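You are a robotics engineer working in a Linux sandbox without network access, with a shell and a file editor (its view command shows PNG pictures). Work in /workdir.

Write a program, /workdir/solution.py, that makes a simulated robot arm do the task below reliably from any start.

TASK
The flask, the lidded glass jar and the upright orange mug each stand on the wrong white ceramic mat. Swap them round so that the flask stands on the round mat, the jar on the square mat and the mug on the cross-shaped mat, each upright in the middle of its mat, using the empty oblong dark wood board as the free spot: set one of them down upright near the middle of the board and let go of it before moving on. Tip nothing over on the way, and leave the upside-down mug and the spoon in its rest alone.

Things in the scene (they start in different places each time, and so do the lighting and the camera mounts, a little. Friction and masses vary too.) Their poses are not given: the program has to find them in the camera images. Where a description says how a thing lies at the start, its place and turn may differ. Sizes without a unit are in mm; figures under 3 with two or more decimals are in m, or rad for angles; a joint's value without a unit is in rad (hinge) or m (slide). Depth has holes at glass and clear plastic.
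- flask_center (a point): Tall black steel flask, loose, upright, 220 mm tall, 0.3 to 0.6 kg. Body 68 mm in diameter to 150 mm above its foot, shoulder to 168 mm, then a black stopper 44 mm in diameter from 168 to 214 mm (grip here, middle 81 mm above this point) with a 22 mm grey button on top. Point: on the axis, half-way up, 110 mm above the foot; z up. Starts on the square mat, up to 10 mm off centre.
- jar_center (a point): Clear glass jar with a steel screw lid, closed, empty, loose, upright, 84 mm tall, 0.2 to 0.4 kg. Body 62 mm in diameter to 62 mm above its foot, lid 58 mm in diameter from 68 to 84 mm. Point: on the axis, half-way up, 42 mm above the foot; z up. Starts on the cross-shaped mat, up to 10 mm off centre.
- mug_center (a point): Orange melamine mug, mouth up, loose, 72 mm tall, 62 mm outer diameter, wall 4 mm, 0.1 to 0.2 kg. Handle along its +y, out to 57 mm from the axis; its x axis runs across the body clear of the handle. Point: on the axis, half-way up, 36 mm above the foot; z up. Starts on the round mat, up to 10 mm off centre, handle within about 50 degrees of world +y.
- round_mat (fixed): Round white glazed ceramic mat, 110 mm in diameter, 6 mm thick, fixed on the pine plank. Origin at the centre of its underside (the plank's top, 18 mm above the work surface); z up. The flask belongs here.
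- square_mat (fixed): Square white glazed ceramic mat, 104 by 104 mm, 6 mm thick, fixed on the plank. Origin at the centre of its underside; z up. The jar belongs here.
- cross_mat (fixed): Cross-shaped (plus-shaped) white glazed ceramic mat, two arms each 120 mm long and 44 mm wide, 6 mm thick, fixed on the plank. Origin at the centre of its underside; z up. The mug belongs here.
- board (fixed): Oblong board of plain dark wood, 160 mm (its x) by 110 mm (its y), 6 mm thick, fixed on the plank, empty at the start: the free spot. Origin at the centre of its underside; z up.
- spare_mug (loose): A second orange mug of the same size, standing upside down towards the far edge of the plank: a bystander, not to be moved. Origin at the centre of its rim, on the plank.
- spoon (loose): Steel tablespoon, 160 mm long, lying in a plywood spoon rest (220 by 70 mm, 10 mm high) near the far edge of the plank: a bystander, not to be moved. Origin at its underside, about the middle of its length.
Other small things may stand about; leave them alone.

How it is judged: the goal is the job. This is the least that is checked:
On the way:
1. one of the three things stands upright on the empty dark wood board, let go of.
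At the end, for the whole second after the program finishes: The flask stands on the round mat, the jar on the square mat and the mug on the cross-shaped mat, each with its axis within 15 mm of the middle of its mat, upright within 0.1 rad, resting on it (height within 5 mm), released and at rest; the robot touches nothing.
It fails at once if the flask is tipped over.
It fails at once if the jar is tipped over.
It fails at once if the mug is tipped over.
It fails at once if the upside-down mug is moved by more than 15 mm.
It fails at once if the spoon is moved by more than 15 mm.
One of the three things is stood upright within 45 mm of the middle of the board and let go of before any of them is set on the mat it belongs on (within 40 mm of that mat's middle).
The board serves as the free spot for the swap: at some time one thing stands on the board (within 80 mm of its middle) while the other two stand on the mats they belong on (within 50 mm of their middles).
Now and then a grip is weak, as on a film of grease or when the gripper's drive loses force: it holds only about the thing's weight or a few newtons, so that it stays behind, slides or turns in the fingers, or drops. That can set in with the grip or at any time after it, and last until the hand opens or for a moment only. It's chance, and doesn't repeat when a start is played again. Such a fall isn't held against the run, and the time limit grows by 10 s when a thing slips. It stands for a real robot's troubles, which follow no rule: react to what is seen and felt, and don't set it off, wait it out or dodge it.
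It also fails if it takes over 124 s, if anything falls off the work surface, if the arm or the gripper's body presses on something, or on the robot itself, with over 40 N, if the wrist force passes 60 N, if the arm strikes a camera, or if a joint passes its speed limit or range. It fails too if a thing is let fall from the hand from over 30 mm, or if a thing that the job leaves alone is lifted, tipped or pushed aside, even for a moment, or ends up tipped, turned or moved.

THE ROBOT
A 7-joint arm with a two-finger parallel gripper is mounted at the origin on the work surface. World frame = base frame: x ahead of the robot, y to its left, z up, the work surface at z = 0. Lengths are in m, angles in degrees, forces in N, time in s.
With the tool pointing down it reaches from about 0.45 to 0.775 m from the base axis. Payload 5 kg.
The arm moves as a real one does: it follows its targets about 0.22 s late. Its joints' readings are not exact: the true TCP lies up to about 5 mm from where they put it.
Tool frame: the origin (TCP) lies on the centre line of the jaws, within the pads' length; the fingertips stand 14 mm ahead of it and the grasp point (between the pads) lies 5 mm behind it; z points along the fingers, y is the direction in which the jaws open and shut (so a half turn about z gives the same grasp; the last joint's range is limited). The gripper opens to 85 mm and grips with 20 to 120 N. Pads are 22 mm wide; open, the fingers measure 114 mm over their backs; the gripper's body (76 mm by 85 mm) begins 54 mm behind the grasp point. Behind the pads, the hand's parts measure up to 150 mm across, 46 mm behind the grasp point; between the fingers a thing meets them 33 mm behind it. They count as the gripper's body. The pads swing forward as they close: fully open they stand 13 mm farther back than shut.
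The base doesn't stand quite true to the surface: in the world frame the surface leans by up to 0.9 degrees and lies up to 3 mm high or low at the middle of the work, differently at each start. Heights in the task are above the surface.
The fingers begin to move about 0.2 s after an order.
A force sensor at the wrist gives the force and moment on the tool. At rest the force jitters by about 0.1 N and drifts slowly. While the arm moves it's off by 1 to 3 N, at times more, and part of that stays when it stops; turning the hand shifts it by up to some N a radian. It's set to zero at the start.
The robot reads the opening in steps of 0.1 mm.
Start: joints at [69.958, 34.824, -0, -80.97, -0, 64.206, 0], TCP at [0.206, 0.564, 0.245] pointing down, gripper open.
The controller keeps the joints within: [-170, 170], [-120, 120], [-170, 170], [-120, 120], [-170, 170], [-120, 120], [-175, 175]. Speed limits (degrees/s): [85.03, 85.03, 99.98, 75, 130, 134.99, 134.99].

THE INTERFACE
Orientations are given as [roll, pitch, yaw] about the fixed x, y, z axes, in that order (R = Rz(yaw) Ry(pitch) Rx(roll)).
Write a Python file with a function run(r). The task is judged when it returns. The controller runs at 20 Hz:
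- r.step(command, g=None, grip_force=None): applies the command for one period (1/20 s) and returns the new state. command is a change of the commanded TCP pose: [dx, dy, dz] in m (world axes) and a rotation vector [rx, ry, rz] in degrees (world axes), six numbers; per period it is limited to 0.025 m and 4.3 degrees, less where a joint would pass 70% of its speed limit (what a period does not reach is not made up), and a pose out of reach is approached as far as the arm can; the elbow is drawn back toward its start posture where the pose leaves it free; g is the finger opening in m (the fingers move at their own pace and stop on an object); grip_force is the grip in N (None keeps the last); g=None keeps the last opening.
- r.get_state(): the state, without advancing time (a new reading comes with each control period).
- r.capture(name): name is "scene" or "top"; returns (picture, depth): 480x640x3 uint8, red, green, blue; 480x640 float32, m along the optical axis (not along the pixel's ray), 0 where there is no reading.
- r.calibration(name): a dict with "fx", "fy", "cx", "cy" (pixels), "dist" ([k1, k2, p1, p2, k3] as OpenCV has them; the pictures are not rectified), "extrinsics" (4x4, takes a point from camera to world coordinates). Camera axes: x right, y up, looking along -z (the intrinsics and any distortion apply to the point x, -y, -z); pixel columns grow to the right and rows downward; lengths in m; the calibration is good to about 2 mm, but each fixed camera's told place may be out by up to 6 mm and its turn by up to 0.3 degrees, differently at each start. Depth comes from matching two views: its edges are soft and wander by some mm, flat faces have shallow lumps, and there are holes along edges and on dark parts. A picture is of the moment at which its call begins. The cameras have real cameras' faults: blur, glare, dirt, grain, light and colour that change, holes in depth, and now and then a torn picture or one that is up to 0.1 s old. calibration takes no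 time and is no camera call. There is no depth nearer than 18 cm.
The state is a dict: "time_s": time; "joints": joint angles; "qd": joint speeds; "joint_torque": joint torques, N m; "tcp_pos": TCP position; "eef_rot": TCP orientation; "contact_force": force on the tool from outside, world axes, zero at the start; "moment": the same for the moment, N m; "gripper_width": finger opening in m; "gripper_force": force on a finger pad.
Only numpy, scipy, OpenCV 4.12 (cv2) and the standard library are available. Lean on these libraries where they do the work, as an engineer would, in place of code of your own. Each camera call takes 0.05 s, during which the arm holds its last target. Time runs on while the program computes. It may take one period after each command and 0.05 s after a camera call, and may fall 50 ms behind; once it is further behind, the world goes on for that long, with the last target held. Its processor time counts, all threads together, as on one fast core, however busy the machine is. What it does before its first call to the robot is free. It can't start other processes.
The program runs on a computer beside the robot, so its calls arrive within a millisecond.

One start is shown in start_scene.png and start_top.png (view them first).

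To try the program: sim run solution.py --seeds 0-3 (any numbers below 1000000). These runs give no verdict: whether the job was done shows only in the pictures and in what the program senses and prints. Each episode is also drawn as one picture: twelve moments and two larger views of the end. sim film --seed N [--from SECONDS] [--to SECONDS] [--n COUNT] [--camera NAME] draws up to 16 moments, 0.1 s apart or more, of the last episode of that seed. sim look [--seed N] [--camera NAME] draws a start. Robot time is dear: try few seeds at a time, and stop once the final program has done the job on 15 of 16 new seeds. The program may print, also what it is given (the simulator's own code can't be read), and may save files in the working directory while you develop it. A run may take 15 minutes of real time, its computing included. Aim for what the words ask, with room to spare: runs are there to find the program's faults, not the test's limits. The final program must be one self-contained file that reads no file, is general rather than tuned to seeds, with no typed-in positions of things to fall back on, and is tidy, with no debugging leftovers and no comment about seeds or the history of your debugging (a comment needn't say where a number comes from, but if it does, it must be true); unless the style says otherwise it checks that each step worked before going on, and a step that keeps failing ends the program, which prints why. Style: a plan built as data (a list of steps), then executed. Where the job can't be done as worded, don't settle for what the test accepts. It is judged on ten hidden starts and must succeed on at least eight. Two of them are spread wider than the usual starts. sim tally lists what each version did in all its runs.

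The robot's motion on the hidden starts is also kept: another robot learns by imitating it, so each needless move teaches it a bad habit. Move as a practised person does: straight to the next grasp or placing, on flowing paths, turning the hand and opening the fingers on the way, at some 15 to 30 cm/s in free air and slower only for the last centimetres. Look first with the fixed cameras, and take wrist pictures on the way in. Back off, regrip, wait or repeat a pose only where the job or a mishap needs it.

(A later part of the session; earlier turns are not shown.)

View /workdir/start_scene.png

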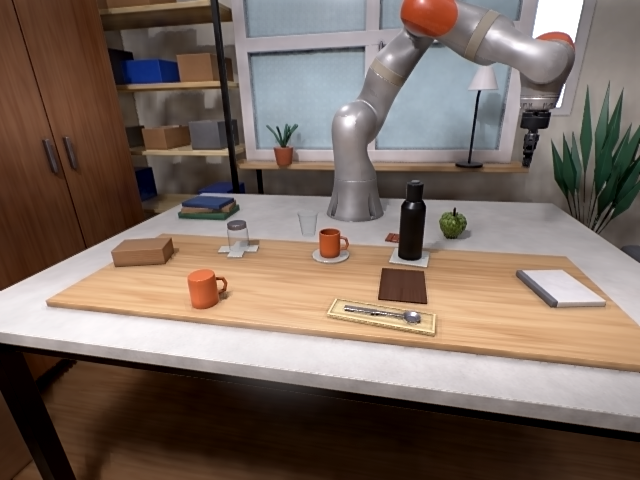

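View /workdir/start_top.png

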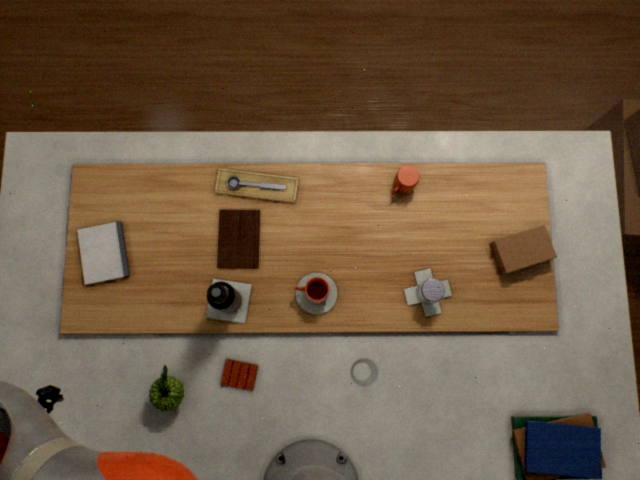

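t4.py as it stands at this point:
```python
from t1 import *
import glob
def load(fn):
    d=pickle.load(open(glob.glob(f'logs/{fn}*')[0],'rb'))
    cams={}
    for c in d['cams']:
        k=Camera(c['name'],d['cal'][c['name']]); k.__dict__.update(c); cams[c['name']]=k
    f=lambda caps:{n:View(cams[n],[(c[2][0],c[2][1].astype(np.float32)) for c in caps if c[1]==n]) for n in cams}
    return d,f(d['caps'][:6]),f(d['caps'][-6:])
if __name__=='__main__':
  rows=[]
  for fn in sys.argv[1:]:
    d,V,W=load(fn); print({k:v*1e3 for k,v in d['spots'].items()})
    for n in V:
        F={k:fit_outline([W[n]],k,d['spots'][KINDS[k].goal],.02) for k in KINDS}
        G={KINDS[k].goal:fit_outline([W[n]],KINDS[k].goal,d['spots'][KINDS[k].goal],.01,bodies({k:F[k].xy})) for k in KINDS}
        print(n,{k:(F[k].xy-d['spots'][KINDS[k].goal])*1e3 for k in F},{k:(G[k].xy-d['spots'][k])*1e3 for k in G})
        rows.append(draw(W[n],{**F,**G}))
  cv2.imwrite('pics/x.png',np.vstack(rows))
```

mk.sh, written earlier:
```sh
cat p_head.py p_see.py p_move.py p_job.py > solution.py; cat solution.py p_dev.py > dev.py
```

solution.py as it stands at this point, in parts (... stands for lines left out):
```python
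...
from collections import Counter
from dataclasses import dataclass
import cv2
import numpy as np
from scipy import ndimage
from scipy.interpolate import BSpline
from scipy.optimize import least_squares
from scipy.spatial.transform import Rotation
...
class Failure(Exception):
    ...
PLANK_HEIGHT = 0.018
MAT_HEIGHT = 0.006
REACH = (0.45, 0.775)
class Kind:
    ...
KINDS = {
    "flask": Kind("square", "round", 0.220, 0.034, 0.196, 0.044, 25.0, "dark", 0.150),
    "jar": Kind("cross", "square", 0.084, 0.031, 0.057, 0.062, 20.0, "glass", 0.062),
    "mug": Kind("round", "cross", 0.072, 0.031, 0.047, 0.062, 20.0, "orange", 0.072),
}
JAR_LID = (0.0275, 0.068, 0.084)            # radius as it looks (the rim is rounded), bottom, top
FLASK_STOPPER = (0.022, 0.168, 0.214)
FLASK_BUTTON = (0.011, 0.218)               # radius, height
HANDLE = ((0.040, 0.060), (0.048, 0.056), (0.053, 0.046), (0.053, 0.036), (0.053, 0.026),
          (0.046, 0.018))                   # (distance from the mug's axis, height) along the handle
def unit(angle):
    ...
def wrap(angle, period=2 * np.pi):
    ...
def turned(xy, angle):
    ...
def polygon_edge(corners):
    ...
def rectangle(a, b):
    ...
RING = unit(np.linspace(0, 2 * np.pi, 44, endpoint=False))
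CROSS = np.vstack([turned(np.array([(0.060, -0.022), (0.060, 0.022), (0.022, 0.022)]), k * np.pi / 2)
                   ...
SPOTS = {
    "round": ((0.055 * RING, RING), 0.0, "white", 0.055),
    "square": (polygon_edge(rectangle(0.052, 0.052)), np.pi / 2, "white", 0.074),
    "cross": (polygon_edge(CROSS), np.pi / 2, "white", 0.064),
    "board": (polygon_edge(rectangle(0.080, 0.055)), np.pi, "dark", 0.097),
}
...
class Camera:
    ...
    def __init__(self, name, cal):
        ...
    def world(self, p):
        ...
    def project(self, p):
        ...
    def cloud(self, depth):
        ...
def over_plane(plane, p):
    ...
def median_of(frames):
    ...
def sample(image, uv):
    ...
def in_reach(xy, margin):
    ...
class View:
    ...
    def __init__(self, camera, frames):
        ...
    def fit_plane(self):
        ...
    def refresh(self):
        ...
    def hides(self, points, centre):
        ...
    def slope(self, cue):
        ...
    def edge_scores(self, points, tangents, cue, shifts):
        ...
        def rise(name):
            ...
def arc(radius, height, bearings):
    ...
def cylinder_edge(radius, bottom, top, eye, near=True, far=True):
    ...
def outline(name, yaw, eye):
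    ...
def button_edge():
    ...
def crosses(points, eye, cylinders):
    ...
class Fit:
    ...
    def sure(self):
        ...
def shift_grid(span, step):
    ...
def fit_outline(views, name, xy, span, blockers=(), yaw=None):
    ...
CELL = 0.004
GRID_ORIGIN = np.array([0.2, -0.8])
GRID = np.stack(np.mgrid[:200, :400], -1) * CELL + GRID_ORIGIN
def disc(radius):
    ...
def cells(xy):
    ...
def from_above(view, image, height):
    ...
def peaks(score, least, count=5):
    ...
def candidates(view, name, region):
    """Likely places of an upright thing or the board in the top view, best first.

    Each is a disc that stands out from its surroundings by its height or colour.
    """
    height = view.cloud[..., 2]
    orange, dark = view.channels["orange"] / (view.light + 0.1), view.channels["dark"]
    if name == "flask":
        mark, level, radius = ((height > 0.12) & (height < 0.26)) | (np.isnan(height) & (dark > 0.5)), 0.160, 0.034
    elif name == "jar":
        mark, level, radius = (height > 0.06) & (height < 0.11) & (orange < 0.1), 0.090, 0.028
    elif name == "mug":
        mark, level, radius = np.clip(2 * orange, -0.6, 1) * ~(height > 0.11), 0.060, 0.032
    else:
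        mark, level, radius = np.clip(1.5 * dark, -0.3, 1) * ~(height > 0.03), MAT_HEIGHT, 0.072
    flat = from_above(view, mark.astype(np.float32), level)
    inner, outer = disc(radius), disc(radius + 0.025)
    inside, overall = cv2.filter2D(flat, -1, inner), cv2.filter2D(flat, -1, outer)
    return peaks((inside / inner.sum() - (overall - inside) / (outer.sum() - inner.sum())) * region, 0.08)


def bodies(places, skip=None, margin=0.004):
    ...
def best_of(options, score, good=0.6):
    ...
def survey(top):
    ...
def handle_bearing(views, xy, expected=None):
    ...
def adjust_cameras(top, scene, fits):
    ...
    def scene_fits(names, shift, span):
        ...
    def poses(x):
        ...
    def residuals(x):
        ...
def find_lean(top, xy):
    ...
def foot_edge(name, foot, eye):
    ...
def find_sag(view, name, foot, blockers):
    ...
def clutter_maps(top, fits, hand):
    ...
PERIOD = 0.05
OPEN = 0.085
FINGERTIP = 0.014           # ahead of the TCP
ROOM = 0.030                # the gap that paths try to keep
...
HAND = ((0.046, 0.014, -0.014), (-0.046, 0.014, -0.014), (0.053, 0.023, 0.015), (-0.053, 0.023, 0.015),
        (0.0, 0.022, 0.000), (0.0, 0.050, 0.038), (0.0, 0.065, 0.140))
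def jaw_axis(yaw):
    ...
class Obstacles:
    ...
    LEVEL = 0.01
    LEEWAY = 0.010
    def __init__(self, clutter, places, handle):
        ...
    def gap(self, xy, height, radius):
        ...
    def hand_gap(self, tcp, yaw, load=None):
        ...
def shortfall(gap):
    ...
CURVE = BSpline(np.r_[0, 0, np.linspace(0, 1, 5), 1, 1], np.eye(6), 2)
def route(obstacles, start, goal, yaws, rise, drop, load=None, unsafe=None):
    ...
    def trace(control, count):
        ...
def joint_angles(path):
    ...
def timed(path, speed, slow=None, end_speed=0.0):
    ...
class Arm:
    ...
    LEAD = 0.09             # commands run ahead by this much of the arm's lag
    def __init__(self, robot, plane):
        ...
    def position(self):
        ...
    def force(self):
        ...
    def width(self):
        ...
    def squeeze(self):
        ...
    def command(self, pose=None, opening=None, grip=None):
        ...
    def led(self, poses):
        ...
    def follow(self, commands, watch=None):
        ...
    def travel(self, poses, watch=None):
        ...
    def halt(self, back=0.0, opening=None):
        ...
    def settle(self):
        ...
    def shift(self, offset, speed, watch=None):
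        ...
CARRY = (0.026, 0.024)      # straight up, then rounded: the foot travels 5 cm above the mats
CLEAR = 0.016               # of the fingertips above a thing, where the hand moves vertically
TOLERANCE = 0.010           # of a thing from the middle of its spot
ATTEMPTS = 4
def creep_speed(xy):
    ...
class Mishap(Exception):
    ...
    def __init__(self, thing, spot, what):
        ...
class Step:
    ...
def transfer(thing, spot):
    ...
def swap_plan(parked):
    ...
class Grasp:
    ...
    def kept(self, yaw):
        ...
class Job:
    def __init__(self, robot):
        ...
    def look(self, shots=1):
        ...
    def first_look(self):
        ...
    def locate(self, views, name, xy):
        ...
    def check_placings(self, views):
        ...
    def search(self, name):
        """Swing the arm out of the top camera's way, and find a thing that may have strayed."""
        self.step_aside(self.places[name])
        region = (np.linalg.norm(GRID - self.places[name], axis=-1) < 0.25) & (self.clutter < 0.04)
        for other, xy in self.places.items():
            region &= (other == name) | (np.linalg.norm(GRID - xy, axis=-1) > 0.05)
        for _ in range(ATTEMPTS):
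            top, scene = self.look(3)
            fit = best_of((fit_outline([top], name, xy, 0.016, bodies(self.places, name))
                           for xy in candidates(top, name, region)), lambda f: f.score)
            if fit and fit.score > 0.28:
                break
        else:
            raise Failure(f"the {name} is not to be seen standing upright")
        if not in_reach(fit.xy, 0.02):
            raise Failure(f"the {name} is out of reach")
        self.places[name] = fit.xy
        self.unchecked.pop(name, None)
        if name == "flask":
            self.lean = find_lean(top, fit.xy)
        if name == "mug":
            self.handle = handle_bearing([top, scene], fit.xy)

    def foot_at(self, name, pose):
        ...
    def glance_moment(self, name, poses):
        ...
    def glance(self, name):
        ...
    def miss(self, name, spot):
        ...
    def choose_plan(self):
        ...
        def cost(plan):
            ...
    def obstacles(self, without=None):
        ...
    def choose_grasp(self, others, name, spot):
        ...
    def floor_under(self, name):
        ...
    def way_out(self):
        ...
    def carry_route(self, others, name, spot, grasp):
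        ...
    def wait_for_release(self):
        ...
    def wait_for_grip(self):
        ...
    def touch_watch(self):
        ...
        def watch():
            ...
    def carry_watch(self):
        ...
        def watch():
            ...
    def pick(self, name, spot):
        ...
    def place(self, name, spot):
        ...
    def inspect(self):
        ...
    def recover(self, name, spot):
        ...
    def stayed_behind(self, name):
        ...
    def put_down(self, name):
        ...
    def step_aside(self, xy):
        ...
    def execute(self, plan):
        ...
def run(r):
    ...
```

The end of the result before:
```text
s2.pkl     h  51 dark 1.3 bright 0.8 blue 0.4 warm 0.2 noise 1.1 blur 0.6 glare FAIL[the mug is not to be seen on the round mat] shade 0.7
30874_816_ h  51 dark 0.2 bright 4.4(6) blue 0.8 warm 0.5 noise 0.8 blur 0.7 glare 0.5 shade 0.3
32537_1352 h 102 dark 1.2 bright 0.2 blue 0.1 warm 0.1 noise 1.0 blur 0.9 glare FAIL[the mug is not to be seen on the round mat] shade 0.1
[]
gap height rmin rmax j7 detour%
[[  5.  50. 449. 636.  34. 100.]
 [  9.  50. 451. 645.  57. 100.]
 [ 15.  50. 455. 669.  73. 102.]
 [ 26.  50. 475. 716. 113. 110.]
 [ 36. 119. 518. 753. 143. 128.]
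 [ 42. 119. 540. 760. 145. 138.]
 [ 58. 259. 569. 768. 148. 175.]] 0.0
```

```bash
cd /workdir; cat > t8.py <<'E'
src=open('t6.py').read(); exec(src[:src.index('with Pool')])
for fn,d in starts():
    if 's2' in fn or '32537' in fn:
        r=R(d,glare); v=S.View(S.Camera('top',d['cal']['top']),[r.capture('top') for _ in range(3)]); v.camera.plane=v.fit_plane(); v.refresh()
        print(S.Job(R(d,lambda c:c)).places['mug'])
        for xy in S.candidates(v,'mug',S.in_reach(S.GRID,.06)):
            f=S.fit_outline([v],'mug',xy,.014); print('  ',xy,round(f.score,2),round(S.fit_outline([v],'round',f.xy,.02,S.bodies({'mug':f.xy})).score,2))
E
python3 t8.py
```

```text
[ 0.63291176 -0.01442262]
   [ 0.772 -0.164] 0.34 0.02
   [ 0.424 -0.596] 0.18 -0.03
   [ 0.556 -0.592] 0.06 0.04
   [0.424 0.596] 0.25 -0.01
   [0.42  0.348] 0.19 0.01
Traceback (most recent call last):
  File "/workdir/t8.py", line 4, in <module>
    r=R(d,glare); v=S.View(S.Camera('top',d['cal']['top']),[r.capture('top') for _ in range(3)]); v.camera.plane=v.fit_plane(); v.refresh()
                                                            ~~~~~~~~~^^^^^^^
  File "<string>", line 19, in capture
  File "<string>", line 23, in glare
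TypeError: unsupported operand type(s) for -: 'View' and 'int'
```

```bash
cd /workdir; python3 - <<'E'
s=open('p_see.py').read()
a="        mark, level, radius = np.clip(2 * orange, -0.6, 1) * ~(height > 0.11), 0.060, 0.032\n"
assert a in s
s=s.replace(a,"        mark = (np.clip(2 * orange, -0.6, 1) + 0.5 * (height > 0.025)) * ~(height > 0.11)\n        level, radius = 0.060, 0.032\n")
open('p_see.py','w').write(s)
E
sh mk.sh; export OMP_NUM_THREADS=1; python3 t6.py | grep -E "FAIL|\("; python3 - <<'E'
import sys; sys.argv=['x']
from t4 import *
for fn in ('32919_2391_21904','33125_59','32582','36445_1902_22081'):
    d,V,W=load(fn)
    for n in KINDS:
        xy=d['spots']['board' if fn.endswith('21904') and n=='mug' else KINDS[n].goal]
        c=candidates(W['top'],n,np.linalg.norm(GRID-xy,axis=-1)<.25)
        print(fn,n,[(round(np.linalg.norm(x-xy)*1e3),round(float(fit_outline([W['top']],n,x,.016).score),2)) for x in c])
E
python3 -m pyflakes solution.py; awk 'length>120' solution.py; sed -n 1,520p solution.py
```

```text
30874_816_ h  51 dark 0.2 bright 4.4(6) blue 0.8 warm 0.5 noise 0.8 blur 0.7 glare 0.5 shade 0.3
32919_2391_21904 flask [(132, 0.28)]
32919_2391_21904 jar [(249, 0.57), (248, 0.32)]
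32919_2391_21904 mug [(179, 0.47), (12, 0.53), (227, 0.17), (119, 0.07), (52, 0.07)]
33125_59 flask [(2, 0.65)]
33125_59 jar [(9, 0.61), (223, 0.32)]
33125_59 mug [(1, 0.57), (172, 0.08), (249, 0.16), (231, 0.2), (232, 0.05)]
32582 flask [(4, 0.68)]
32582 jar [(6, 0.63), (212, 0.35)]
32582 mug [(2, 0.54), (159, 0.1), (248, 0.14), (250, 0.11), (249, 0.16)]
36445_1902_22081 flask [(5, 0.67), (218, 0.15), (229, 0.04)]
36445_1902_22081 jar [(2, 0.66), (247, 0.37)]
36445_1902_22081 mug [(3, 0.61), (232, 0.13), (214, 0.11), (152, 0.13), (236, 0.29)]
"""Swap a flask, a jar and a mug round on their mats, using a board as the free spot.

Both fixed cameras are read once, known outlines are fitted to the pictures and the two views
are adjusted to each other.  The job is then written down as a list of steps and executed.
Lengths are in metres, angles in radians.
"""
from collections import Counter
from dataclasses import dataclass

import cv2
import numpy as np
from scipy import ndimage
from scipy.interpolate import BSpline
from scipy.optimize import least_squares
from scipy.spatial.transform import Rotation

cv2.setNumThreads(1)


class Failure(Exception):
    """The job cannot go on; the message says why."""


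# --------------------------------------------------------------------------- what is known

PLANK_HEIGHT = 0.018
MAT_HEIGHT = 0.006
REACH = (0.45, 0.775)


@dataclass(frozen=True)
class Kind:
    """A thing to be moved.  Heights are above its foot."""
    start: str
    goal: str
    height: float
    radius: float
    grip_height: float      # of the TCP
    grip_width: float
    grip_force: float
    cue: str                # the picture channel in which its body stands out
    body_top: float         # the body is a plain cylinder up to here


KINDS = {
    "flask": Kind("square", "round", 0.220, 0.034, 0.196, 0.044, 25.0, "dark", 0.150),
    "jar": Kind("cross", "square", 0.084, 0.031, 0.057, 0.062, 20.0, "glass", 0.062),
    "mug": Kind("round", "cross", 0.072, 0.031, 0.047, 0.062, 20.0, "orange", 0.072),
}
JAR_LID = (0.0275, 0.068, 0.084)            # radius as it looks (the rim is rounded), bottom, top
FLASK_STOPPER = (0.022, 0.168, 0.214)
FLASK_BUTTON = (0.011, 0.218)               # radius, height
HANDLE = ((0.040, 0.060), (0.048, 0.056), (0.053, 0.046), (0.053, 0.036), (0.053, 0.026),
          (0.046, 0.018))                   # (distance from the mug's axis, height) along the handle


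def unit(angle):
    return np.stack([np.cos(angle), np.sin(angle)], -1)


def wrap(angle, period=2 * np.pi):
    return (angle + period / 2) % period - period / 2


def turned(xy, angle):
    c, s = np.cos(angle), np.sin(angle)
    return xy @ np.array([[c, s], [-s, c]])


def polygon_edge(corners):
    """Points along an anticlockwise polygon, and their outward normals."""
    corners = np.array(corners, float)
    points, normals = [], []
    for a, b in zip(corners, np.roll(corners, -1, 0)):
        length = np.linalg.norm(b - a)
        n = round(length / 0.008)
        points += [a + (b - a) * (i + 0.5) / n for i in range(n)]
        normals += [np.array([b[1] - a[1], a[0] - b[0]]) / length] * n
    return np.array(points), np.array(normals)


def rectangle(a, b):
    return [(a, -b), (a, b), (-a, b), (-a, -b)]


RING = unit(np.linspace(0, 2 * np.pi, 44, endpoint=False))
CROSS = np.vstack([turned(np.array([(0.060, -0.022), (0.060, 0.022), (0.022, 0.022)]), k * np.pi / 2)
                   for k in range(4)])
# name: (edge points, normals), the turn after which it looks the same, cue, bounding radius
SPOTS = {
    "round": ((0.055 * RING, RING), 0.0, "white", 0.055),
    "square": (polygon_edge(rectangle(0.052, 0.052)), np.pi / 2, "white", 0.074),
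    "cross": (polygon_edge(CROSS), np.pi / 2, "white", 0.064),
    "board": (polygon_edge(rectangle(0.080, 0.055)), np.pi, "dark", 0.097),
}

# --------------------------------------------------------------------------- seeing

class Camera:
    """A fixed camera's geometry, and the plank's top as a plane z = a x + b y + c."""

    def __init__(self, name, cal):
        self.name = name
        self.focal = np.array([cal["fx"], cal["fy"]])
        self.centre = np.array([cal["cx"], cal["cy"]])
        self.matrix = np.array([[cal["fx"], 0, cal["cx"]], [0, cal["fy"], cal["cy"]], [0, 0, 1]])
        self.dist = np.array(cal["dist"], float)
        pose = np.array(cal["extrinsics"], float)
        self.rot = pose[:3, :3] * [1, -1, -1]
        self.pos = pose[:3, 3].copy()
        self.plane = np.array([0.0, 0.0, PLANK_HEIGHT])
        self.depth_scale = 1.0
        v, u = np.mgrid[:480, :640].astype(np.float32)
        self.rays = np.dstack([(u - cal["cx"]) / cal["fx"], (v - cal["cy"]) / cal["fy"],
                               np.ones_like(u)]).astype(np.float32)

    def world(self, p):
        """From (x, y, height above the plank) to world coordinates."""
        return over_plane(self.plane, p)

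    def project(self, p):
        local = (self.world(p) - self.pos) @ self.rot
        return local[..., :2] / local[..., 2:] * self.focal + self.centre

    def cloud(self, depth):
        """Every pixel as (x, y, height above the plank); NaN in the holes."""
        cloud = cv2.transform(self.rays * depth[..., None], np.c_[self.rot * self.depth_scale, self.pos])
        a, b, c = self.plane.astype(np.float32)
        cloud[..., 2] -= a * cloud[..., 0] + b * cloud[..., 1] + c
        cloud[depth == 0] = np.nan
        return cloud


def over_plane(plane, p):
    """The world point at height p[2], along the plane's normal, above the plane's point p[:2]."""
    a, b, c = plane
    return np.asarray(p) @ np.array([[1, 0, a], [0, 1, b], [-a, -b, 1]]) + [0, 0, c]


def median_of(frames):
    if len(frames) == 1:
        return frames[0]
    a, b, c = frames
    return np.maximum(np.minimum(a, b), np.minimum(np.maximum(a, b), c))


def sample(image, uv):
    flat = np.asarray(uv, np.float32).reshape(-1, uv.shape[-2], 2)
    out = cv2.remap(image, flat, None, cv2.INTER_LINEAR)
    return out.reshape(uv.shape[:-1] + image.shape[2:])


def in_reach(xy, margin):
    r = np.hypot(xy[..., 0], xy[..., 1])
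    return (r > REACH[0] - margin) & (r < REACH[1] + margin) & (xy[..., 0] > 0.25)


class View:
    """One picture, reduced to channels in which bare wood reads 0 in any light."""

    def __init__(self, camera, frames):
        self.camera = camera
        self.colour = median_of([f[0] for f in frames])
        self.depth = median_of([f[1] for f in frames])
        if camera.dist.any():
            maps = cv2.initUndistortRectifyMap(camera.matrix, camera.dist, None, camera.matrix,
                                               (640, 480), cv2.CV_32FC1)
            self.colour = cv2.remap(self.colour, *maps, cv2.INTER_LINEAR)
            self.depth = cv2.remap(self.depth, *maps, cv2.INTER_NEAREST)
        self.cloud = camera.cloud(self.depth)
        sparse = self.cloud[::3, ::3]
        rgb = cv2.blur(self.colour, (3, 3))[::3, ::3].astype(np.float32)
        level = in_reach(sparse, 0.1) & (abs(sparse[..., 2]) < 0.035)
        middle = level & in_reach(sparse, 0.0) & (sparse[..., 0] > REACH[0])        # mostly plank
        if middle.sum() < 200:
            raise Failure(f"the {camera.name} camera does not show the plank")
        blueness = (rgb[..., 2] + 1) / (rgb[..., 0] + rgb[..., 2] + 2)
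        wood = level & (abs(blueness - np.median(blueness[middle])) < 0.05)
        self.wood_points = camera.world(sparse[wood])
        scaled = self.colour.astype(np.float32) / np.median(rgb[wood], 0)
        red, green, blue = cv2.split(cv2.GaussianBlur(scaled, (0, 0), 0.8))
        self.channels = {"white": blue - red, "orange": red - green, "dark": 1 - (red + green) / 2,
                         "glass": cv2.GaussianBlur((self.depth == 0).astype(np.float32), (0, 0), 0.8)}
        self.light = (red + green + blue) / 3
        self.slopes = {}

    def fit_plane(self):
        """The plank's plane as this camera's depth has it."""
        p = self.wood_points
        a = np.c_[p[:, :2], np.ones(len(p))]
        keep = abs(p[:, 2] - np.median(p[:, 2])) < 0.015
        for _ in range(4):
            plane = np.linalg.lstsq(a[keep], p[keep, 2], rcond=None)[0]
            keep = abs(a @ plane - p[:, 2]) < 0.007
        return plane

    def refresh(self):
        """Bring the cloud up to date after the camera's geometry was changed."""
        self.cloud = self.camera.cloud(self.depth)

    def hides(self, points, centre):
        """Whether depth shows something in front of each point, other than what stands at centre."""
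        camera = self.camera
        uv = camera.project(points)[:, None] + [(0, 0), (4, 0), (-4, 0), (0, 4), (0, -4)]
        u, v = np.moveaxis(np.clip(np.round(uv), 0, (639, 479)).astype(int), -1, 0)
        there = self.cloud[v, u]
        nearer = self.depth[v, u] < ((camera.world(points) - camera.pos) @ camera.rot)[:, 2:] - 0.04
        foreign = (np.linalg.norm(there[..., :2] - centre, axis=-1) > 0.08) | (there[..., 2] > 0.26)
        return (nearer & foreign).any(1)

    def slope(self, cue):
        if cue not in self.slopes:
            channel = self.channels[cue]
            self.slopes[cue] = np.dstack([cv2.Sobel(channel, -1, 1, 0, scale=0.125),
                                          cv2.Sobel(channel, -1, 0, 1, scale=0.125)])
        return self.slopes[cue]

    def edge_scores(self, points, tangents, cue, shifts):
        """How well an edge fits at each shift, summed over its points (1 each at best)."""
        camera = self.camera
        uv = camera.project(points)
        along = camera.project(points + 1e-3 * tangents) - uv
        normal = along[:, ::-1] * [1, -1] / np.linalg.norm(along, axis=1, keepdims=True)
        at = uv + sum(shifts[:, k, None, None] * (camera.project(points + 1e-3 * np.eye(3)[k]) - uv) * 1e3
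                      for k in range(shifts.shape[1]))
        normal = normal.astype(np.float32)

        def rise(name):
            s = sample(self.slope(name), at)
            return s[..., 0] * normal[:, 0] + s[..., 1] * normal[:, 1]

        strength = np.hypot(rise("white"), rise("dark")) if cue == "any" else rise(cue)
        return (strength / (abs(strength) + 0.08)).sum(1)


def arc(radius, height, bearings):
    """Points on a level circle, and anticlockwise tangents."""
    return (np.c_[radius * unit(bearings), np.full(len(bearings), height)],
            np.c_[unit(bearings + np.pi / 2), np.zeros(len(bearings))])


def cylinder_edge(radius, bottom, top, eye, near=True, far=True):
    """The silhouette of an upright cylinder seen from eye: its sides, near bottom rim and far top rim."""
    bearing = np.arctan2(eye[1], eye[0])
    half = np.linspace(-1.5, 1.5, 22)
    n = int((top - bottom) * np.linalg.norm(eye[:2]) / np.linalg.norm(eye) / 0.008)
    axis = np.outer(np.linspace(bottom, top, n + 2)[1:-1], [0, 0, 1])
    across, up = np.r_[radius * unit(bearing + np.pi / 2), 0], np.tile([0, 0, 1.0], (n, 1))
    parts = [(axis + across, up), (axis - across, -up)]
    parts += [arc(radius, bottom, bearing + half)] * near + [arc(radius, top, bearing + np.pi + half)] * far
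    return tuple(np.vstack(column) for column in zip(*parts))


def outline(name, yaw, eye):
    """The edges of a thing or spot about its middle, as (points, anticlockwise tangents, cue)."""
    if name in SPOTS:
        points, normals = (turned(a, yaw) for a in SPOTS[name][0])
        height = np.where(normals @ eye[:2] > 0, 0.0 if name == "board" else MAT_HEIGHT / 2, MAT_HEIGHT)
        return [(np.c_[points, height], np.c_[-normals[:, 1], normals[:, 0], 0 * height], SPOTS[name][2])]
    kind = KINDS[name]
    steep = bool(eye[2] > np.linalg.norm(eye[:2]))
    if name == "mug":
        edges = [(*cylinder_edge(kind.radius, 0, kind.body_top, eye), kind.cue)]
    elif name == "jar":
        edges = [(*cylinder_edge(*JAR_LID, eye), "any"),
                 (*cylinder_edge(kind.radius, 0, kind.body_top, eye, far=False), kind.cue)]
    else:
        edges = [(*cylinder_edge(kind.radius, 0, kind.body_top, eye, far=steep), kind.cue),
                 (*(button_edge() if steep else cylinder_edge(*FLASK_STOPPER, eye, False, False)), kind.cue)]
    return [(points + [0, 0, MAT_HEIGHT], tangents, cue) for points, tangents, cue in edges]


def button_edge():
    points, tangents = arc(*FLASK_BUTTON, np.linspace(0, 2 * np.pi, 20, endpoint=False))
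    return points, -tangents        # light inside, dark outside


def crosses(points, eye, cylinders):
    """Whether the line from each point to the eye meets an upright cylinder (x, y, radius, bottom, top)."""
    hit = np.zeros(len(points), bool)
    ray = eye - points
    for x, y, radius, bottom, top in cylinders:
        low = np.maximum((bottom - points[:, 2]) / ray[:, 2], 0)
        high = (top - points[:, 2]) / ray[:, 2]
        offset = points[:, :2] - [x, y]
        t = np.clip(-(offset * ray[:, :2]).sum(1) / (ray[:, :2] ** 2).sum(1), low, high)
        hit |= (high > 0) & (np.linalg.norm(offset + t[:, None] * ray[:, :2], axis=1) < radius)
    return hit


@dataclass
class Fit:
    xy: np.ndarray
    yaw: float = 0.0
    score: float = 0.0      # mean edge strength, up to 1
    seen: float = 0.0       # the largest share of the level edges that a camera has in sight

    @property
    def sure(self):
        return self.score > 0.33 and self.seen > 0.6


def shift_grid(span, step):
    ticks = np.arange(-round(span / step), round(span / step) + 1) * step
    return np.stack(np.meshgrid(ticks, ticks), -1).reshape(-1, 2)


def fit_outline(views, name, xy, span, blockers=(), yaw=None):
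    """Search within span of xy for the outline of a thing or spot; blockers are cylinders that may hide it."""
    period = SPOTS[name][1] if name in SPOTS and yaw is None else 0.0
    yaws = np.arange(0, period, 0.1) if period else [yaw or 0.0]
    best = Fit(np.array(xy, float))
    for step, reach in ((0.002, span), (0.0005, 0.002)):
        shifts = shift_grid(reach, step)
        centre, best.score = np.r_[best.xy, 0], -1.0
        for angle in yaws:
            total, count, seen = np.zeros(len(shifts)), 0, 0.0
            for view in views:
                eye = view.camera.pos - view.camera.world(centre)
                edges = outline(name, angle, eye)
                free = [~crosses(p + centre, eye + centre, blockers) & ~view.hides(p + centre, centre[:2])
                        for p, _, _ in edges]
                share = np.concatenate([keep[t[:, 2] == 0] for keep, (_, t, _) in zip(free, edges)]).mean()
                for (points, tangents, cue), keep in zip(edges, free):
                    if share > 0.25 and keep.any():
                        total += view.edge_scores(points[keep] + centre, tangents[keep], cue, shifts)
                        count, seen = count + keep.sum(), max(seen, share)
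            scores = total / max(count, 1)
            if scores.max() > best.score:
                best = Fit(centre[:2] + shifts[scores.argmax()] * (count > 0), angle, scores.max(), seen)
        if period:
            yaws = best.yaw + np.linspace(-0.06, 0.06, 7)
    return best


CELL = 0.004
GRID_ORIGIN = np.array([0.2, -0.8])
GRID = np.stack(np.mgrid[:200, :400], -1) * CELL + GRID_ORIGIN


def disc(radius):
    n = int(radius / CELL)
    return (np.hypot(*np.mgrid[-n:n + 1, -n:n + 1]) <= radius / CELL).astype(np.float32)


def cells(xy):
    index = np.round((xy[..., :2] - GRID_ORIGIN) / CELL).astype(int)
    return tuple(np.clip(index[..., k], 0, GRID.shape[k] - 1) for k in range(2))


def from_above(view, image, height):
    """A picture resampled on the grid, as if all it shows lay at one height above the plank."""
    return sample(image, view.camera.project(np.dstack([GRID, np.full(GRID.shape[:2], height)])))


def peaks(score, least, count=5):
    score = score.copy()
    found = []
    while len(found) < count and score.max() > least:
        found.append(GRID[np.unravel_index(score.argmax(), score.shape)])
        score[np.linalg.norm(GRID - found[-1], axis=-1) < 0.06] = 0
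    return found


def candidates(view, name, region):
    """Likely places of an upright thing or the board in the top view, best first.

    Each is a disc that stands out from its surroundings by its height or colour.
    """
    height = view.cloud[..., 2]
    orange, dark = view.channels["orange"] / (view.light + 0.1), view.channels["dark"]
    if name == "flask":
        mark, level, radius = ((height > 0.12) & (height < 0.26)) | (np.isnan(height) & (dark > 0.5)), 0.160, 0.034
    elif name == "jar":
        mark, level, radius = (height > 0.06) & (height < 0.11) & (orange < 0.1), 0.090, 0.028
    elif name == "mug":
        mark = (np.clip(2 * orange, -0.6, 1) + 0.5 * (height > 0.025)) * ~(height > 0.11)
        level, radius = 0.060, 0.032
    else:
        mark, level, radius = np.clip(1.5 * dark, -0.3, 1) * ~(height > 0.03), MAT_HEIGHT, 0.072
    flat = from_above(view, mark.astype(np.float32), level)
    inner, outer = disc(radius), disc(radius + 0.025)
    inside, overall = cv2.filter2D(flat, -1, inner), cv2.filter2D(flat, -1, outer)
    return peaks((inside / inner.sum() - (overall - inside) / (outer.sum() - inner.sum())) * region, 0.08)


def bodies(places, skip=None, margin=0.004):
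    """The standing things as cylinders."""
    return [(*xy, KINDS[name].radius + margin, MAT_HEIGHT, MAT_HEIGHT + KINDS[name].height)
            for name, xy in places.items() if name != skip]


def best_of(options, score, good=0.6):
    """The first option that is plainly good, or else the best; None if there are none."""
    tried = []
    for option in options:
        tried.append(option)
        if score(option) > good:
            break
    return max(tried, key=score, default=None)


def survey(top):
    """Find the three things, their mats and the board in the top view."""
    region = in_reach(GRID, 0.06)
    fits = {}
    for name, kind in KINDS.items():
        things = (fit_outline([top], name, xy, 0.014) for xy in candidates(top, name, region))
        pairs = ((thing, fit_outline([top], kind.start, thing.xy, 0.020, bodies({name: thing.xy})))
                 for thing in things if thing.score > 0.12)
        pair = best_of(pairs, lambda p: p[1].score)
        if pair is None or pair[1].score < 0.25:
            raise Failure(f"the {name} is not to be seen on the {kind.start} mat")
        fits[name], fits[kind.start] = pair
    standing = bodies({name: fits[name].xy for name in KINDS})
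    for fit in fits.values():
        region &= np.linalg.norm(GRID - fit.xy, axis=-1) > 0.08
    board = best_of((fit_outline([top], "board", xy, 0.024, standing) for xy in candidates(top, "board", region)),
                    lambda fit: fit.score)
    if board is None or board.score < 0.3:
        raise Failure("the board is not to be seen")
    return {**fits, "board": board}


def handle_bearing(views, xy, expected=None):
    """The bearing at which the mug's handle shows as a narrow red streak outside the body."""
    angles = np.linspace(0, 2 * np.pi, 120, endpoint=False)
    score = np.zeros(len(angles))
    for view in views:
        eye = view.camera.pos
        redness = (view.channels["orange"] - 0.5 * view.channels["white"]) / (view.light + 0.1)
        for radius, height in HANDLE:
            p = np.c_[xy + radius * unit(angles), np.full(len(angles), MAT_HEIGHT + height)]
            outside = ~crosses(p + (p - eye) / 8, eye, bodies({"mug": xy}, margin=0.002))
            across = np.cross(np.c_[unit(angles), 0 * angles] if height > 0.05 else [0, 0, 1], eye - p)
            across *= 0.011 / np.linalg.norm(across, axis=1, keepdims=True)
            mid, left, right = sample(redness, view.camera.project(np.stack([p, p + across, p - across])))
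            score += np.clip(mid - np.maximum(left, right), 0, 0.5) * (outside & ~view.hides(p, xy))
    if expected is not None:
        score *= abs(wrap(angles - expected)) < 1.4
    return angles[ndimage.gaussian_filter1d(score, 2, mode="wrap").argmax()]


def adjust_cameras(top, scene, fits):
    """Correct both cameras' poses and the plank's plane, as little as makes the two views agree.

    Each camera is told a little wrongly, so the joint estimate is better than either.
    The fits, made in the top view, are moved into the corrected frame.
    """
    standing = {name: fits[name].xy for name in KINDS}
    middles = np.array([MAT_HEIGHT + (KINDS[n].body_top / 2 if n in KINDS else 0) for n in fits])
    start = np.array([fit.xy for fit in fits.values()])

    def scene_fits(names, shift, span):
        return [fit_outline([scene], n, fits[n].xy + shift, span, bodies(standing, n), fits[n].yaw)
                for n in names]

    rough = [f.xy - fits[n].xy for n, f in zip(SPOTS, scene_fits(SPOTS, 0, 0.026)) if f.score > 0.3]
    second = scene_fits(fits, np.median(rough, 0) if rough else 0, 0.010)
    trust = np.array([f.seen * (f.score > 0.3) for f in second])[:, None]
    views = (top, scene)
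    pixels = [view.camera.project(np.c_[xy, middles])
              for view, xy in zip(views, (start, [f.xy for f in second]))]
    pixel_weights = (1 / 0.4, trust / [0.5, 0.7])
    middle = start.mean(0)
    probes = np.c_[middle + [(0, 0), (0.1, 0), (0, 0.1)], np.zeros(3)]
    local_probes = [(v.camera.world(probes) - v.camera.pos) @ v.camera.rot for v in views]
    depth_errors = ((0.008, 0.003, 0.001), (0.003, 0.003, 0.001))       # height, slope in x, slope in y

    def poses(x):
        return [(v.camera.pos + d[:3], cv2.Rodrigues(d[3:])[0] @ v.camera.rot)
                for v, d in zip(views, x[:12].reshape(2, 6))]

    def residuals(x):
        plane = x[12:15]
        marks = over_plane(plane, np.c_[x[15:].reshape(-1, 2), middles])
        out = [x[:12] / np.tile(np.repeat([0.003, 0.0022], 3), 2), plane[:2] / 0.01,
               [(plane @ [*middle, 1] - PLANK_HEIGHT) / 0.002]]
        for k, (pos, rot) in enumerate(poses(x)):
            camera = views[k].camera
            local = (marks - pos) @ rot
            miss = (local[:, :2] / local[:, 2:] * camera.focal + camera.centre - pixels[k]) * pixel_weights[k]
            out.append((miss / (1 + (miss / 2) ** 2) ** 0.25).ravel())
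            p = local_probes[k] @ rot.T + pos
            off = p[:, 2] - p[:, :2] @ plane[:2] - plane[2]
            out.append(np.r_[off[0], (off[1:] - off[0]) / 0.1] / depth_errors[k])
        return np.concatenate(out)

    x = least_squares(residuals, np.r_[np.zeros(14), PLANK_HEIGHT, start.ravel()], x_scale=0.003,
                      method="lm", ftol=1e-4, max_nfev=400).x
    for view, (pos, rot), local in zip(views, poses(x), local_probes):
        camera = view.camera
        camera.pos, camera.rot, camera.plane = pos, rot, x[12:15]
        on_plank = (camera.world(probes[0]) - pos) @ rot
        normal = np.array([-x[12], -x[13], 1]) @ rot
        camera.depth_scale = float(on_plank @ normal / (local[0] @ normal))
        view.refresh()
    for fit, xy in zip(fits.values(), x[15:].reshape(-1, 2)):
        fit.xy = xy


def find_lean(top, xy):
    """How far the flask's button is from standing straight over xy."""
    points, tangents = button_edge()
    shifts = shift_grid(0.024, 0.001)
    scores = top.edge_scores(points + [*xy, MAT_HEIGHT], tangents, "dark", shifts) / len(points)
    return shifts[scores.argmax()] * (scores.max() > 0.2)


def foot_edge(name, foot, eye):
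    points, tangents = cylinder_edge(KINDS[name].radius, 0, 0.035, eye - foot, far=False)
    return points + foot, tangents


def find_sag(view, name, foot, blockers):
    """How far below foot (x, y, height) a carried thing hangs; None if the view does not tell."""
    eye = view.camera.pos
    points, tangents = foot_edge(name, foot, eye)
    free = ~crosses(points, eye, blockers) & ~view.hides(points, foot[:2])
    if free.mean() < 0.4:
```

```bash
cd /workdir; python3 - <<'E'
def sub(f,a,b):
    s=open(f).read(); assert a in s,(f,a); open(f,'w').write(s.replace(a,b))
sub('p_job.py',"        region = (np.linalg.norm(GRID - self.places[name], axis=-1) < 0.25) & (self.clutter < 0.04)\n","        region = in_reach(GRID, 0.05) & (np.linalg.norm(GRID - self.places[name], axis=-1) < 0.25)\n        region &= cv2.dilate(self.clutter, disc(0.02).astype(np.uint8)) < 0.04\n")
sub('p_job.py',"if fit and fit.score > 0.28:","if fit and fit.sure:")
sub('p_head.py',"radius as it looks (the rim is rounded), bottom, top","radius as it shows in the pictures, bottom, top")
sub('p_head.py',"Both fixed cameras are read once,","Both fixed cameras are read first,")
sub('p_see.py',"reduced to channels in which bare wood reads 0 in any light.","reduced to channels that tell how each pixel differs from the plank's wood.")
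open('p_head.py','a').write('\n')
E
sh mk.sh; OMP_NUM_THREADS=1 python3 fake.py 0 | grep -c FAIL; sim run solution.py --seeds 100-107
```

```text
0
seed 100: ran (30.7 s, 0.25 s of it while the program computed)
  peaks (forces smoothed over 0.04 s; joint_speed as a share of its limit): {'wrist_N': 14.71, 'joint_speed': 0.5}
  printed:
    Done. Off the middle: flask 2 mm, jar 2 mm, mug 4 mm.
seed 101: ran (32.42 s, 0.17 s of it while the program computed)
  peaks (forces smoothed over 0.04 s; joint_speed as a share of its limit): {'wrist_N': 18.73, 'joint_speed': 0.5}
  printed:
    Done. Off the middle: flask 5 mm, jar 2 mm, mug 4 mm.
seed 102: ran (32.86 s, 0.31 s of it while the program computed)
  peaks (forces smoothed over 0.04 s; joint_speed as a share of its limit): {'wrist_N': 17.61, 'joint_speed': 0.53}
  printed:
    Done. Off the middle: flask 1 mm, jar 1 mm, mug 3 mm.
seed 103: ran (33.78 s, 0.38 s of it while the program computed)
  peaks (forces smoothed over 0.04 s; joint_speed as a share of its limit): {'wrist_N': 17.07, 'joint_speed': 0.5}
  printed:
    Done. Off the middle: flask 1 mm, jar 3 mm, mug 4 mm.
seed 104: ran (35.09 s, 0.29 s of it while the program computed)
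  peaks (forces smoothed over 0.04 s; joint_speed as a share of its limit): {'wrist_N': 14.65, 'joint_speed': 0.54}
  printed:
    Done. Off the middle: flask 1 mm, jar 4 mm, mug 1 mm.
seed 105: ran (38.63 s, 0.23 s of it while the program computed)
  peaks (forces smoothed over 0.04 s; joint_speed as a share of its limit): {'wrist_N': 16.56, 'joint_speed': 0.49}
  printed:
    At 4.0 s the mug slipped out of the fingers.
    At 14.7 s the flask slipped out of the fingers.
    Done. Off the middle: flask 3 mm, jar 2 mm, mug 1 mm.
seed 106: ran (33.72 s, 0.17 s of it while the program computed)
  peaks (forces smoothed over 0.04 s; joint_speed as a share of its limit): {'wrist_N': 18.28, 'joint_speed': 0.43}
  printed:
    Done. Off the middle: flask 2 mm, jar 2 mm, mug 3 mm.
seed 107: ran (31.9 s, 0.35 s of it while the program computed)
  peaks (forces smoothed over 0.04 s; joint_speed as a share of its limit): {'wrist_N': 18.34, 'joint_speed': 0.5}
  printed:
    Done. Off the middle: flask 4 mm, jar 1 mm, mug 2 mm.
seed 100 drawn, picture: /workdir/pics/film_36_100.png
seed 101 drawn, picture: /workdir/pics/film_36_101.png
seed 102 drawn, picture: /workdir/pics/film_36_102.png
seed 103 drawn, picture: /workdir/pics/film_36_103.png
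seed 104 drawn, picture: /workdir/pics/film_36_104.png
seed 105 drawn, picture: /workdir/pics/film_36_105.png
seed 106 drawn, picture: /workdir/pics/film_36_106.png
seed 107 drawn, picture: /workdir/pics/film_36_107.png
8 run
```

```bash
cd /workdir; sim run solution.py --seeds 108-115
```

View /workdir/pics/film_36_105.png

```text
seed 108: ran (34.02 s, 0.22 s of it while the program computed)
  peaks (forces smoothed over 0.04 s; joint_speed as a share of its limit): {'wrist_N': 17.09, 'joint_speed': 0.5}
  printed:
    Done. Off the middle: flask 1 mm, jar 2 mm, mug 3 mm.
seed 109: ran (31.42 s, 0.12 s of it while the program computed)
  peaks (forces smoothed over 0.04 s; joint_speed as a share of its limit): {'wrist_N': 14.85, 'joint_speed': 0.51}
  printed:
    Done. Off the middle: flask 2 mm, jar 4 mm, mug 1 mm.
seed 110: ran (31.47 s, 0.22 s of it while the program computed)
  peaks (forces smoothed over 0.04 s; joint_speed as a share of its limit): {'wrist_N': 18.75, 'joint_speed': 0.53}
  printed:
    Done. Off the middle: flask 1 mm, jar 1 mm, mug 1 mm.
seed 111: ran (37.48 s, 0.23 s of it while the program computed)
  peaks (forces smoothed over 0.04 s; joint_speed as a share of its limit): {'wrist_N': 17.51, 'joint_speed': 0.51}
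  printed:
    Done. Off the middle: flask 4 mm, jar 3 mm, mug 2 mm.
seed 112: ran (36.2 s, 0.25 s of it while the program computed)
  peaks (forces smoothed over 0.04 s; joint_speed as a share of its limit): {'wrist_N': 14.02, 'joint_speed': 0.5}
  printed:
    Done. Off the middle: flask 2 mm, jar 1 mm, mug 4 mm.
seed 113: ran (32.54 s, 0.24 s of it while the program computed)
  peaks (forces smoothed over 0.04 s; joint_speed as a share of its limit): {'wrist_N': 20.31, 'joint_speed': 0.52}
  printed:
    Done. Off the middle: flask 2 mm, jar 3 mm, mug 4 mm.
seed 114: ran (32.38 s, 0.28 s of it while the program computed)
  peaks (forces smoothed over 0.04 s; joint_speed as a share of its limit): {'wrist_N': 16.95, 'joint_speed': 0.49}
  printed:
    Done. Off the middle: flask 3 mm, jar 2 mm, mug 1 mm.
seed 115: ran (36.59 s, 0.24 s of it while the program computed)
  peaks (forces smoothed over 0.04 s; joint_speed as a share of its limit): {'wrist_N': 15.06, 'joint_speed': 0.54}
  printed:
    At 19.2 s the jar slipped out of the fingers.
    Done. Off the middle: flask 5 mm, jar 2 mm, mug 4 mm.
seed 108 drawn, picture: /workdir/pics/film_44_108.png
seed 109 drawn, picture: /workdir/pics/film_44_109.png
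seed 110 drawn, picture: /workdir/pics/film_44_110.png
seed 111 drawn, picture: /workdir/pics/film_44_111.png
seed 112 drawn, picture: /workdir/pics/film_44_112.png
seed 113 drawn, picture: /workdir/pics/film_44_113.png
seed 114 drawn, picture: /workdir/pics/film_44_114.png
seed 115 drawn, picture: /workdir/pics/film_44_115.png
8 run
```

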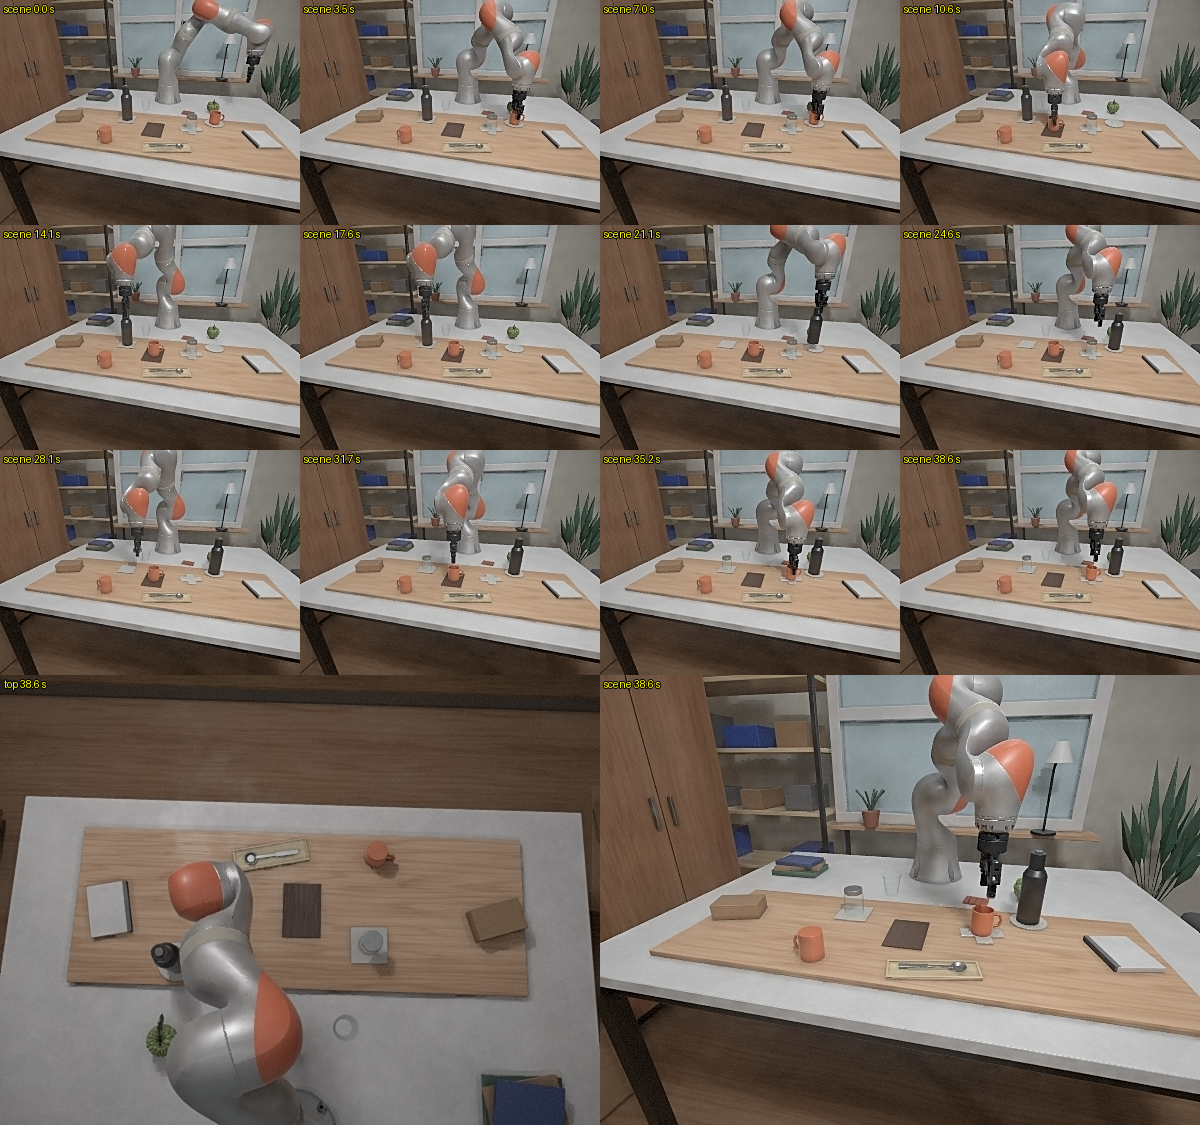

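```bash
cd /workdir; python3 - <<'E'
import cv2,glob,numpy as np
T=[]
for s in range(100,116):
    im=cv2.imread(glob.glob(f'pics/film_*_{s}.png')[0])[675+130:675+350,640:1160].copy(); cv2.putText(im,str(s),(5,20),0,.7,(0,255,255),2); T.append(im)
T+= [T[0]*0]*2
cv2.imwrite('pics/ends.png',np.vstack([np.hstack(T[i:i+3]) for i in range(0,18,3)]))
E
sim tally; grep -n -i -E "seed|debug|pickle|open\(" solution.py; wc -l solution.py
```

View /workdir/pics/ends.png

```text
version 1, grab.py: 8 runs, on seeds 0-7; peak wrist force 0 N, highest fall 0 mm, largest shift of a thing to be left alone 0 mm
version 2, dyn.py: 1 runs, on seeds 1; peak wrist force 2 N, highest fall 0 mm, largest shift of a thing to be left alone 0 mm
version 3, dev.py: 2 runs, on seeds 0-1; peak wrist force 61 N, highest fall 0 mm, largest shift of a thing to be left alone 0 mm
version 4, dev.py: 4 runs, on seeds 0,2-3,7; peak wrist force 22 N, highest fall 0 mm, largest shift of a thing to be left alone 0 mm
version 5, dev.py: 8 runs, on seeds 10-17; peak wrist force 28 N, highest fall 0 mm, largest shift of a thing to be left alone 0 mm
version 6, inj.py: 3 runs, on seeds 20-22; peak wrist force 27 N, highest fall 22 mm, largest shift of a thing to be left alone 0 mm
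version 7, inj.py: 2 runs, on seeds 20-21; peak wrist force 36 N, highest fall 1 mm, largest shift of a thing to be left alone 0 mm
version 8, solution.py as it stands: 16 runs, on seeds 100-115; peak wrist force 20 N, highest fall 0 mm, largest shift of a thing to be left alone 0 mm
1222 solution.py
```

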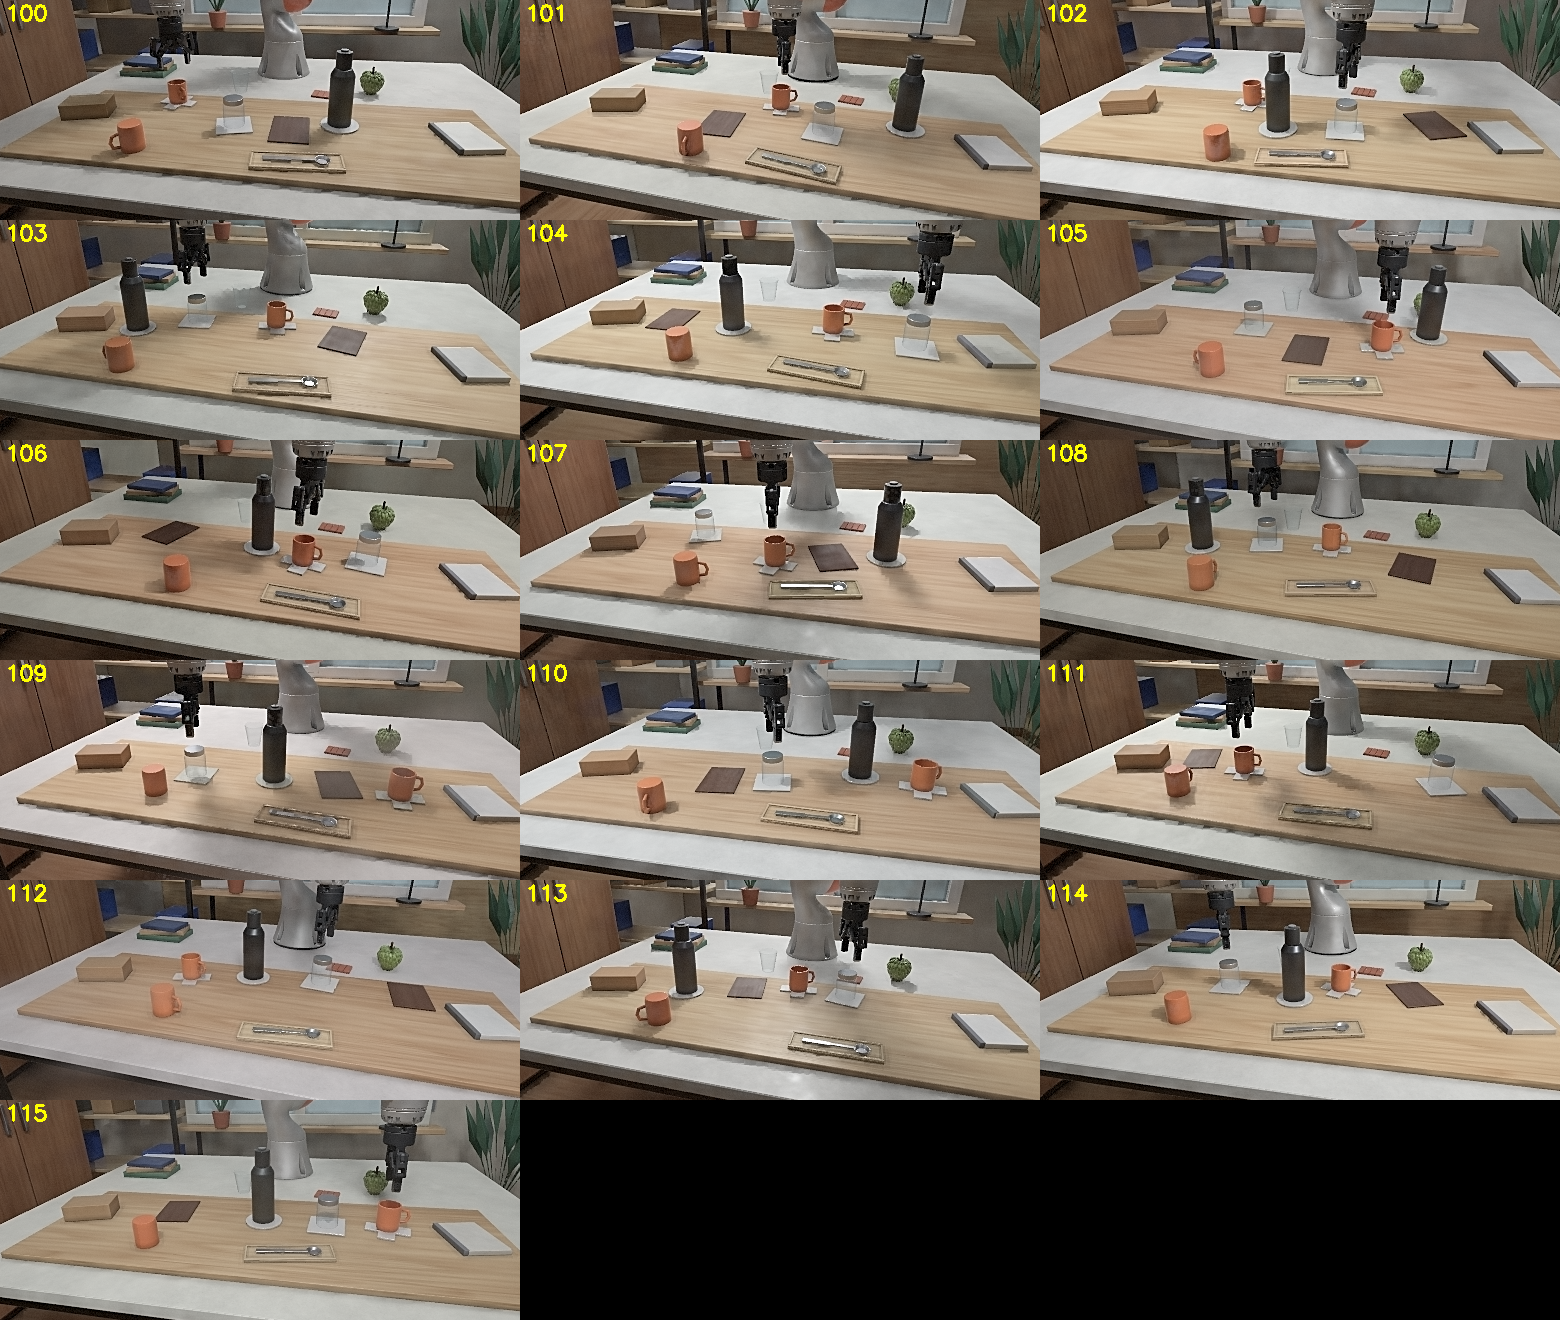

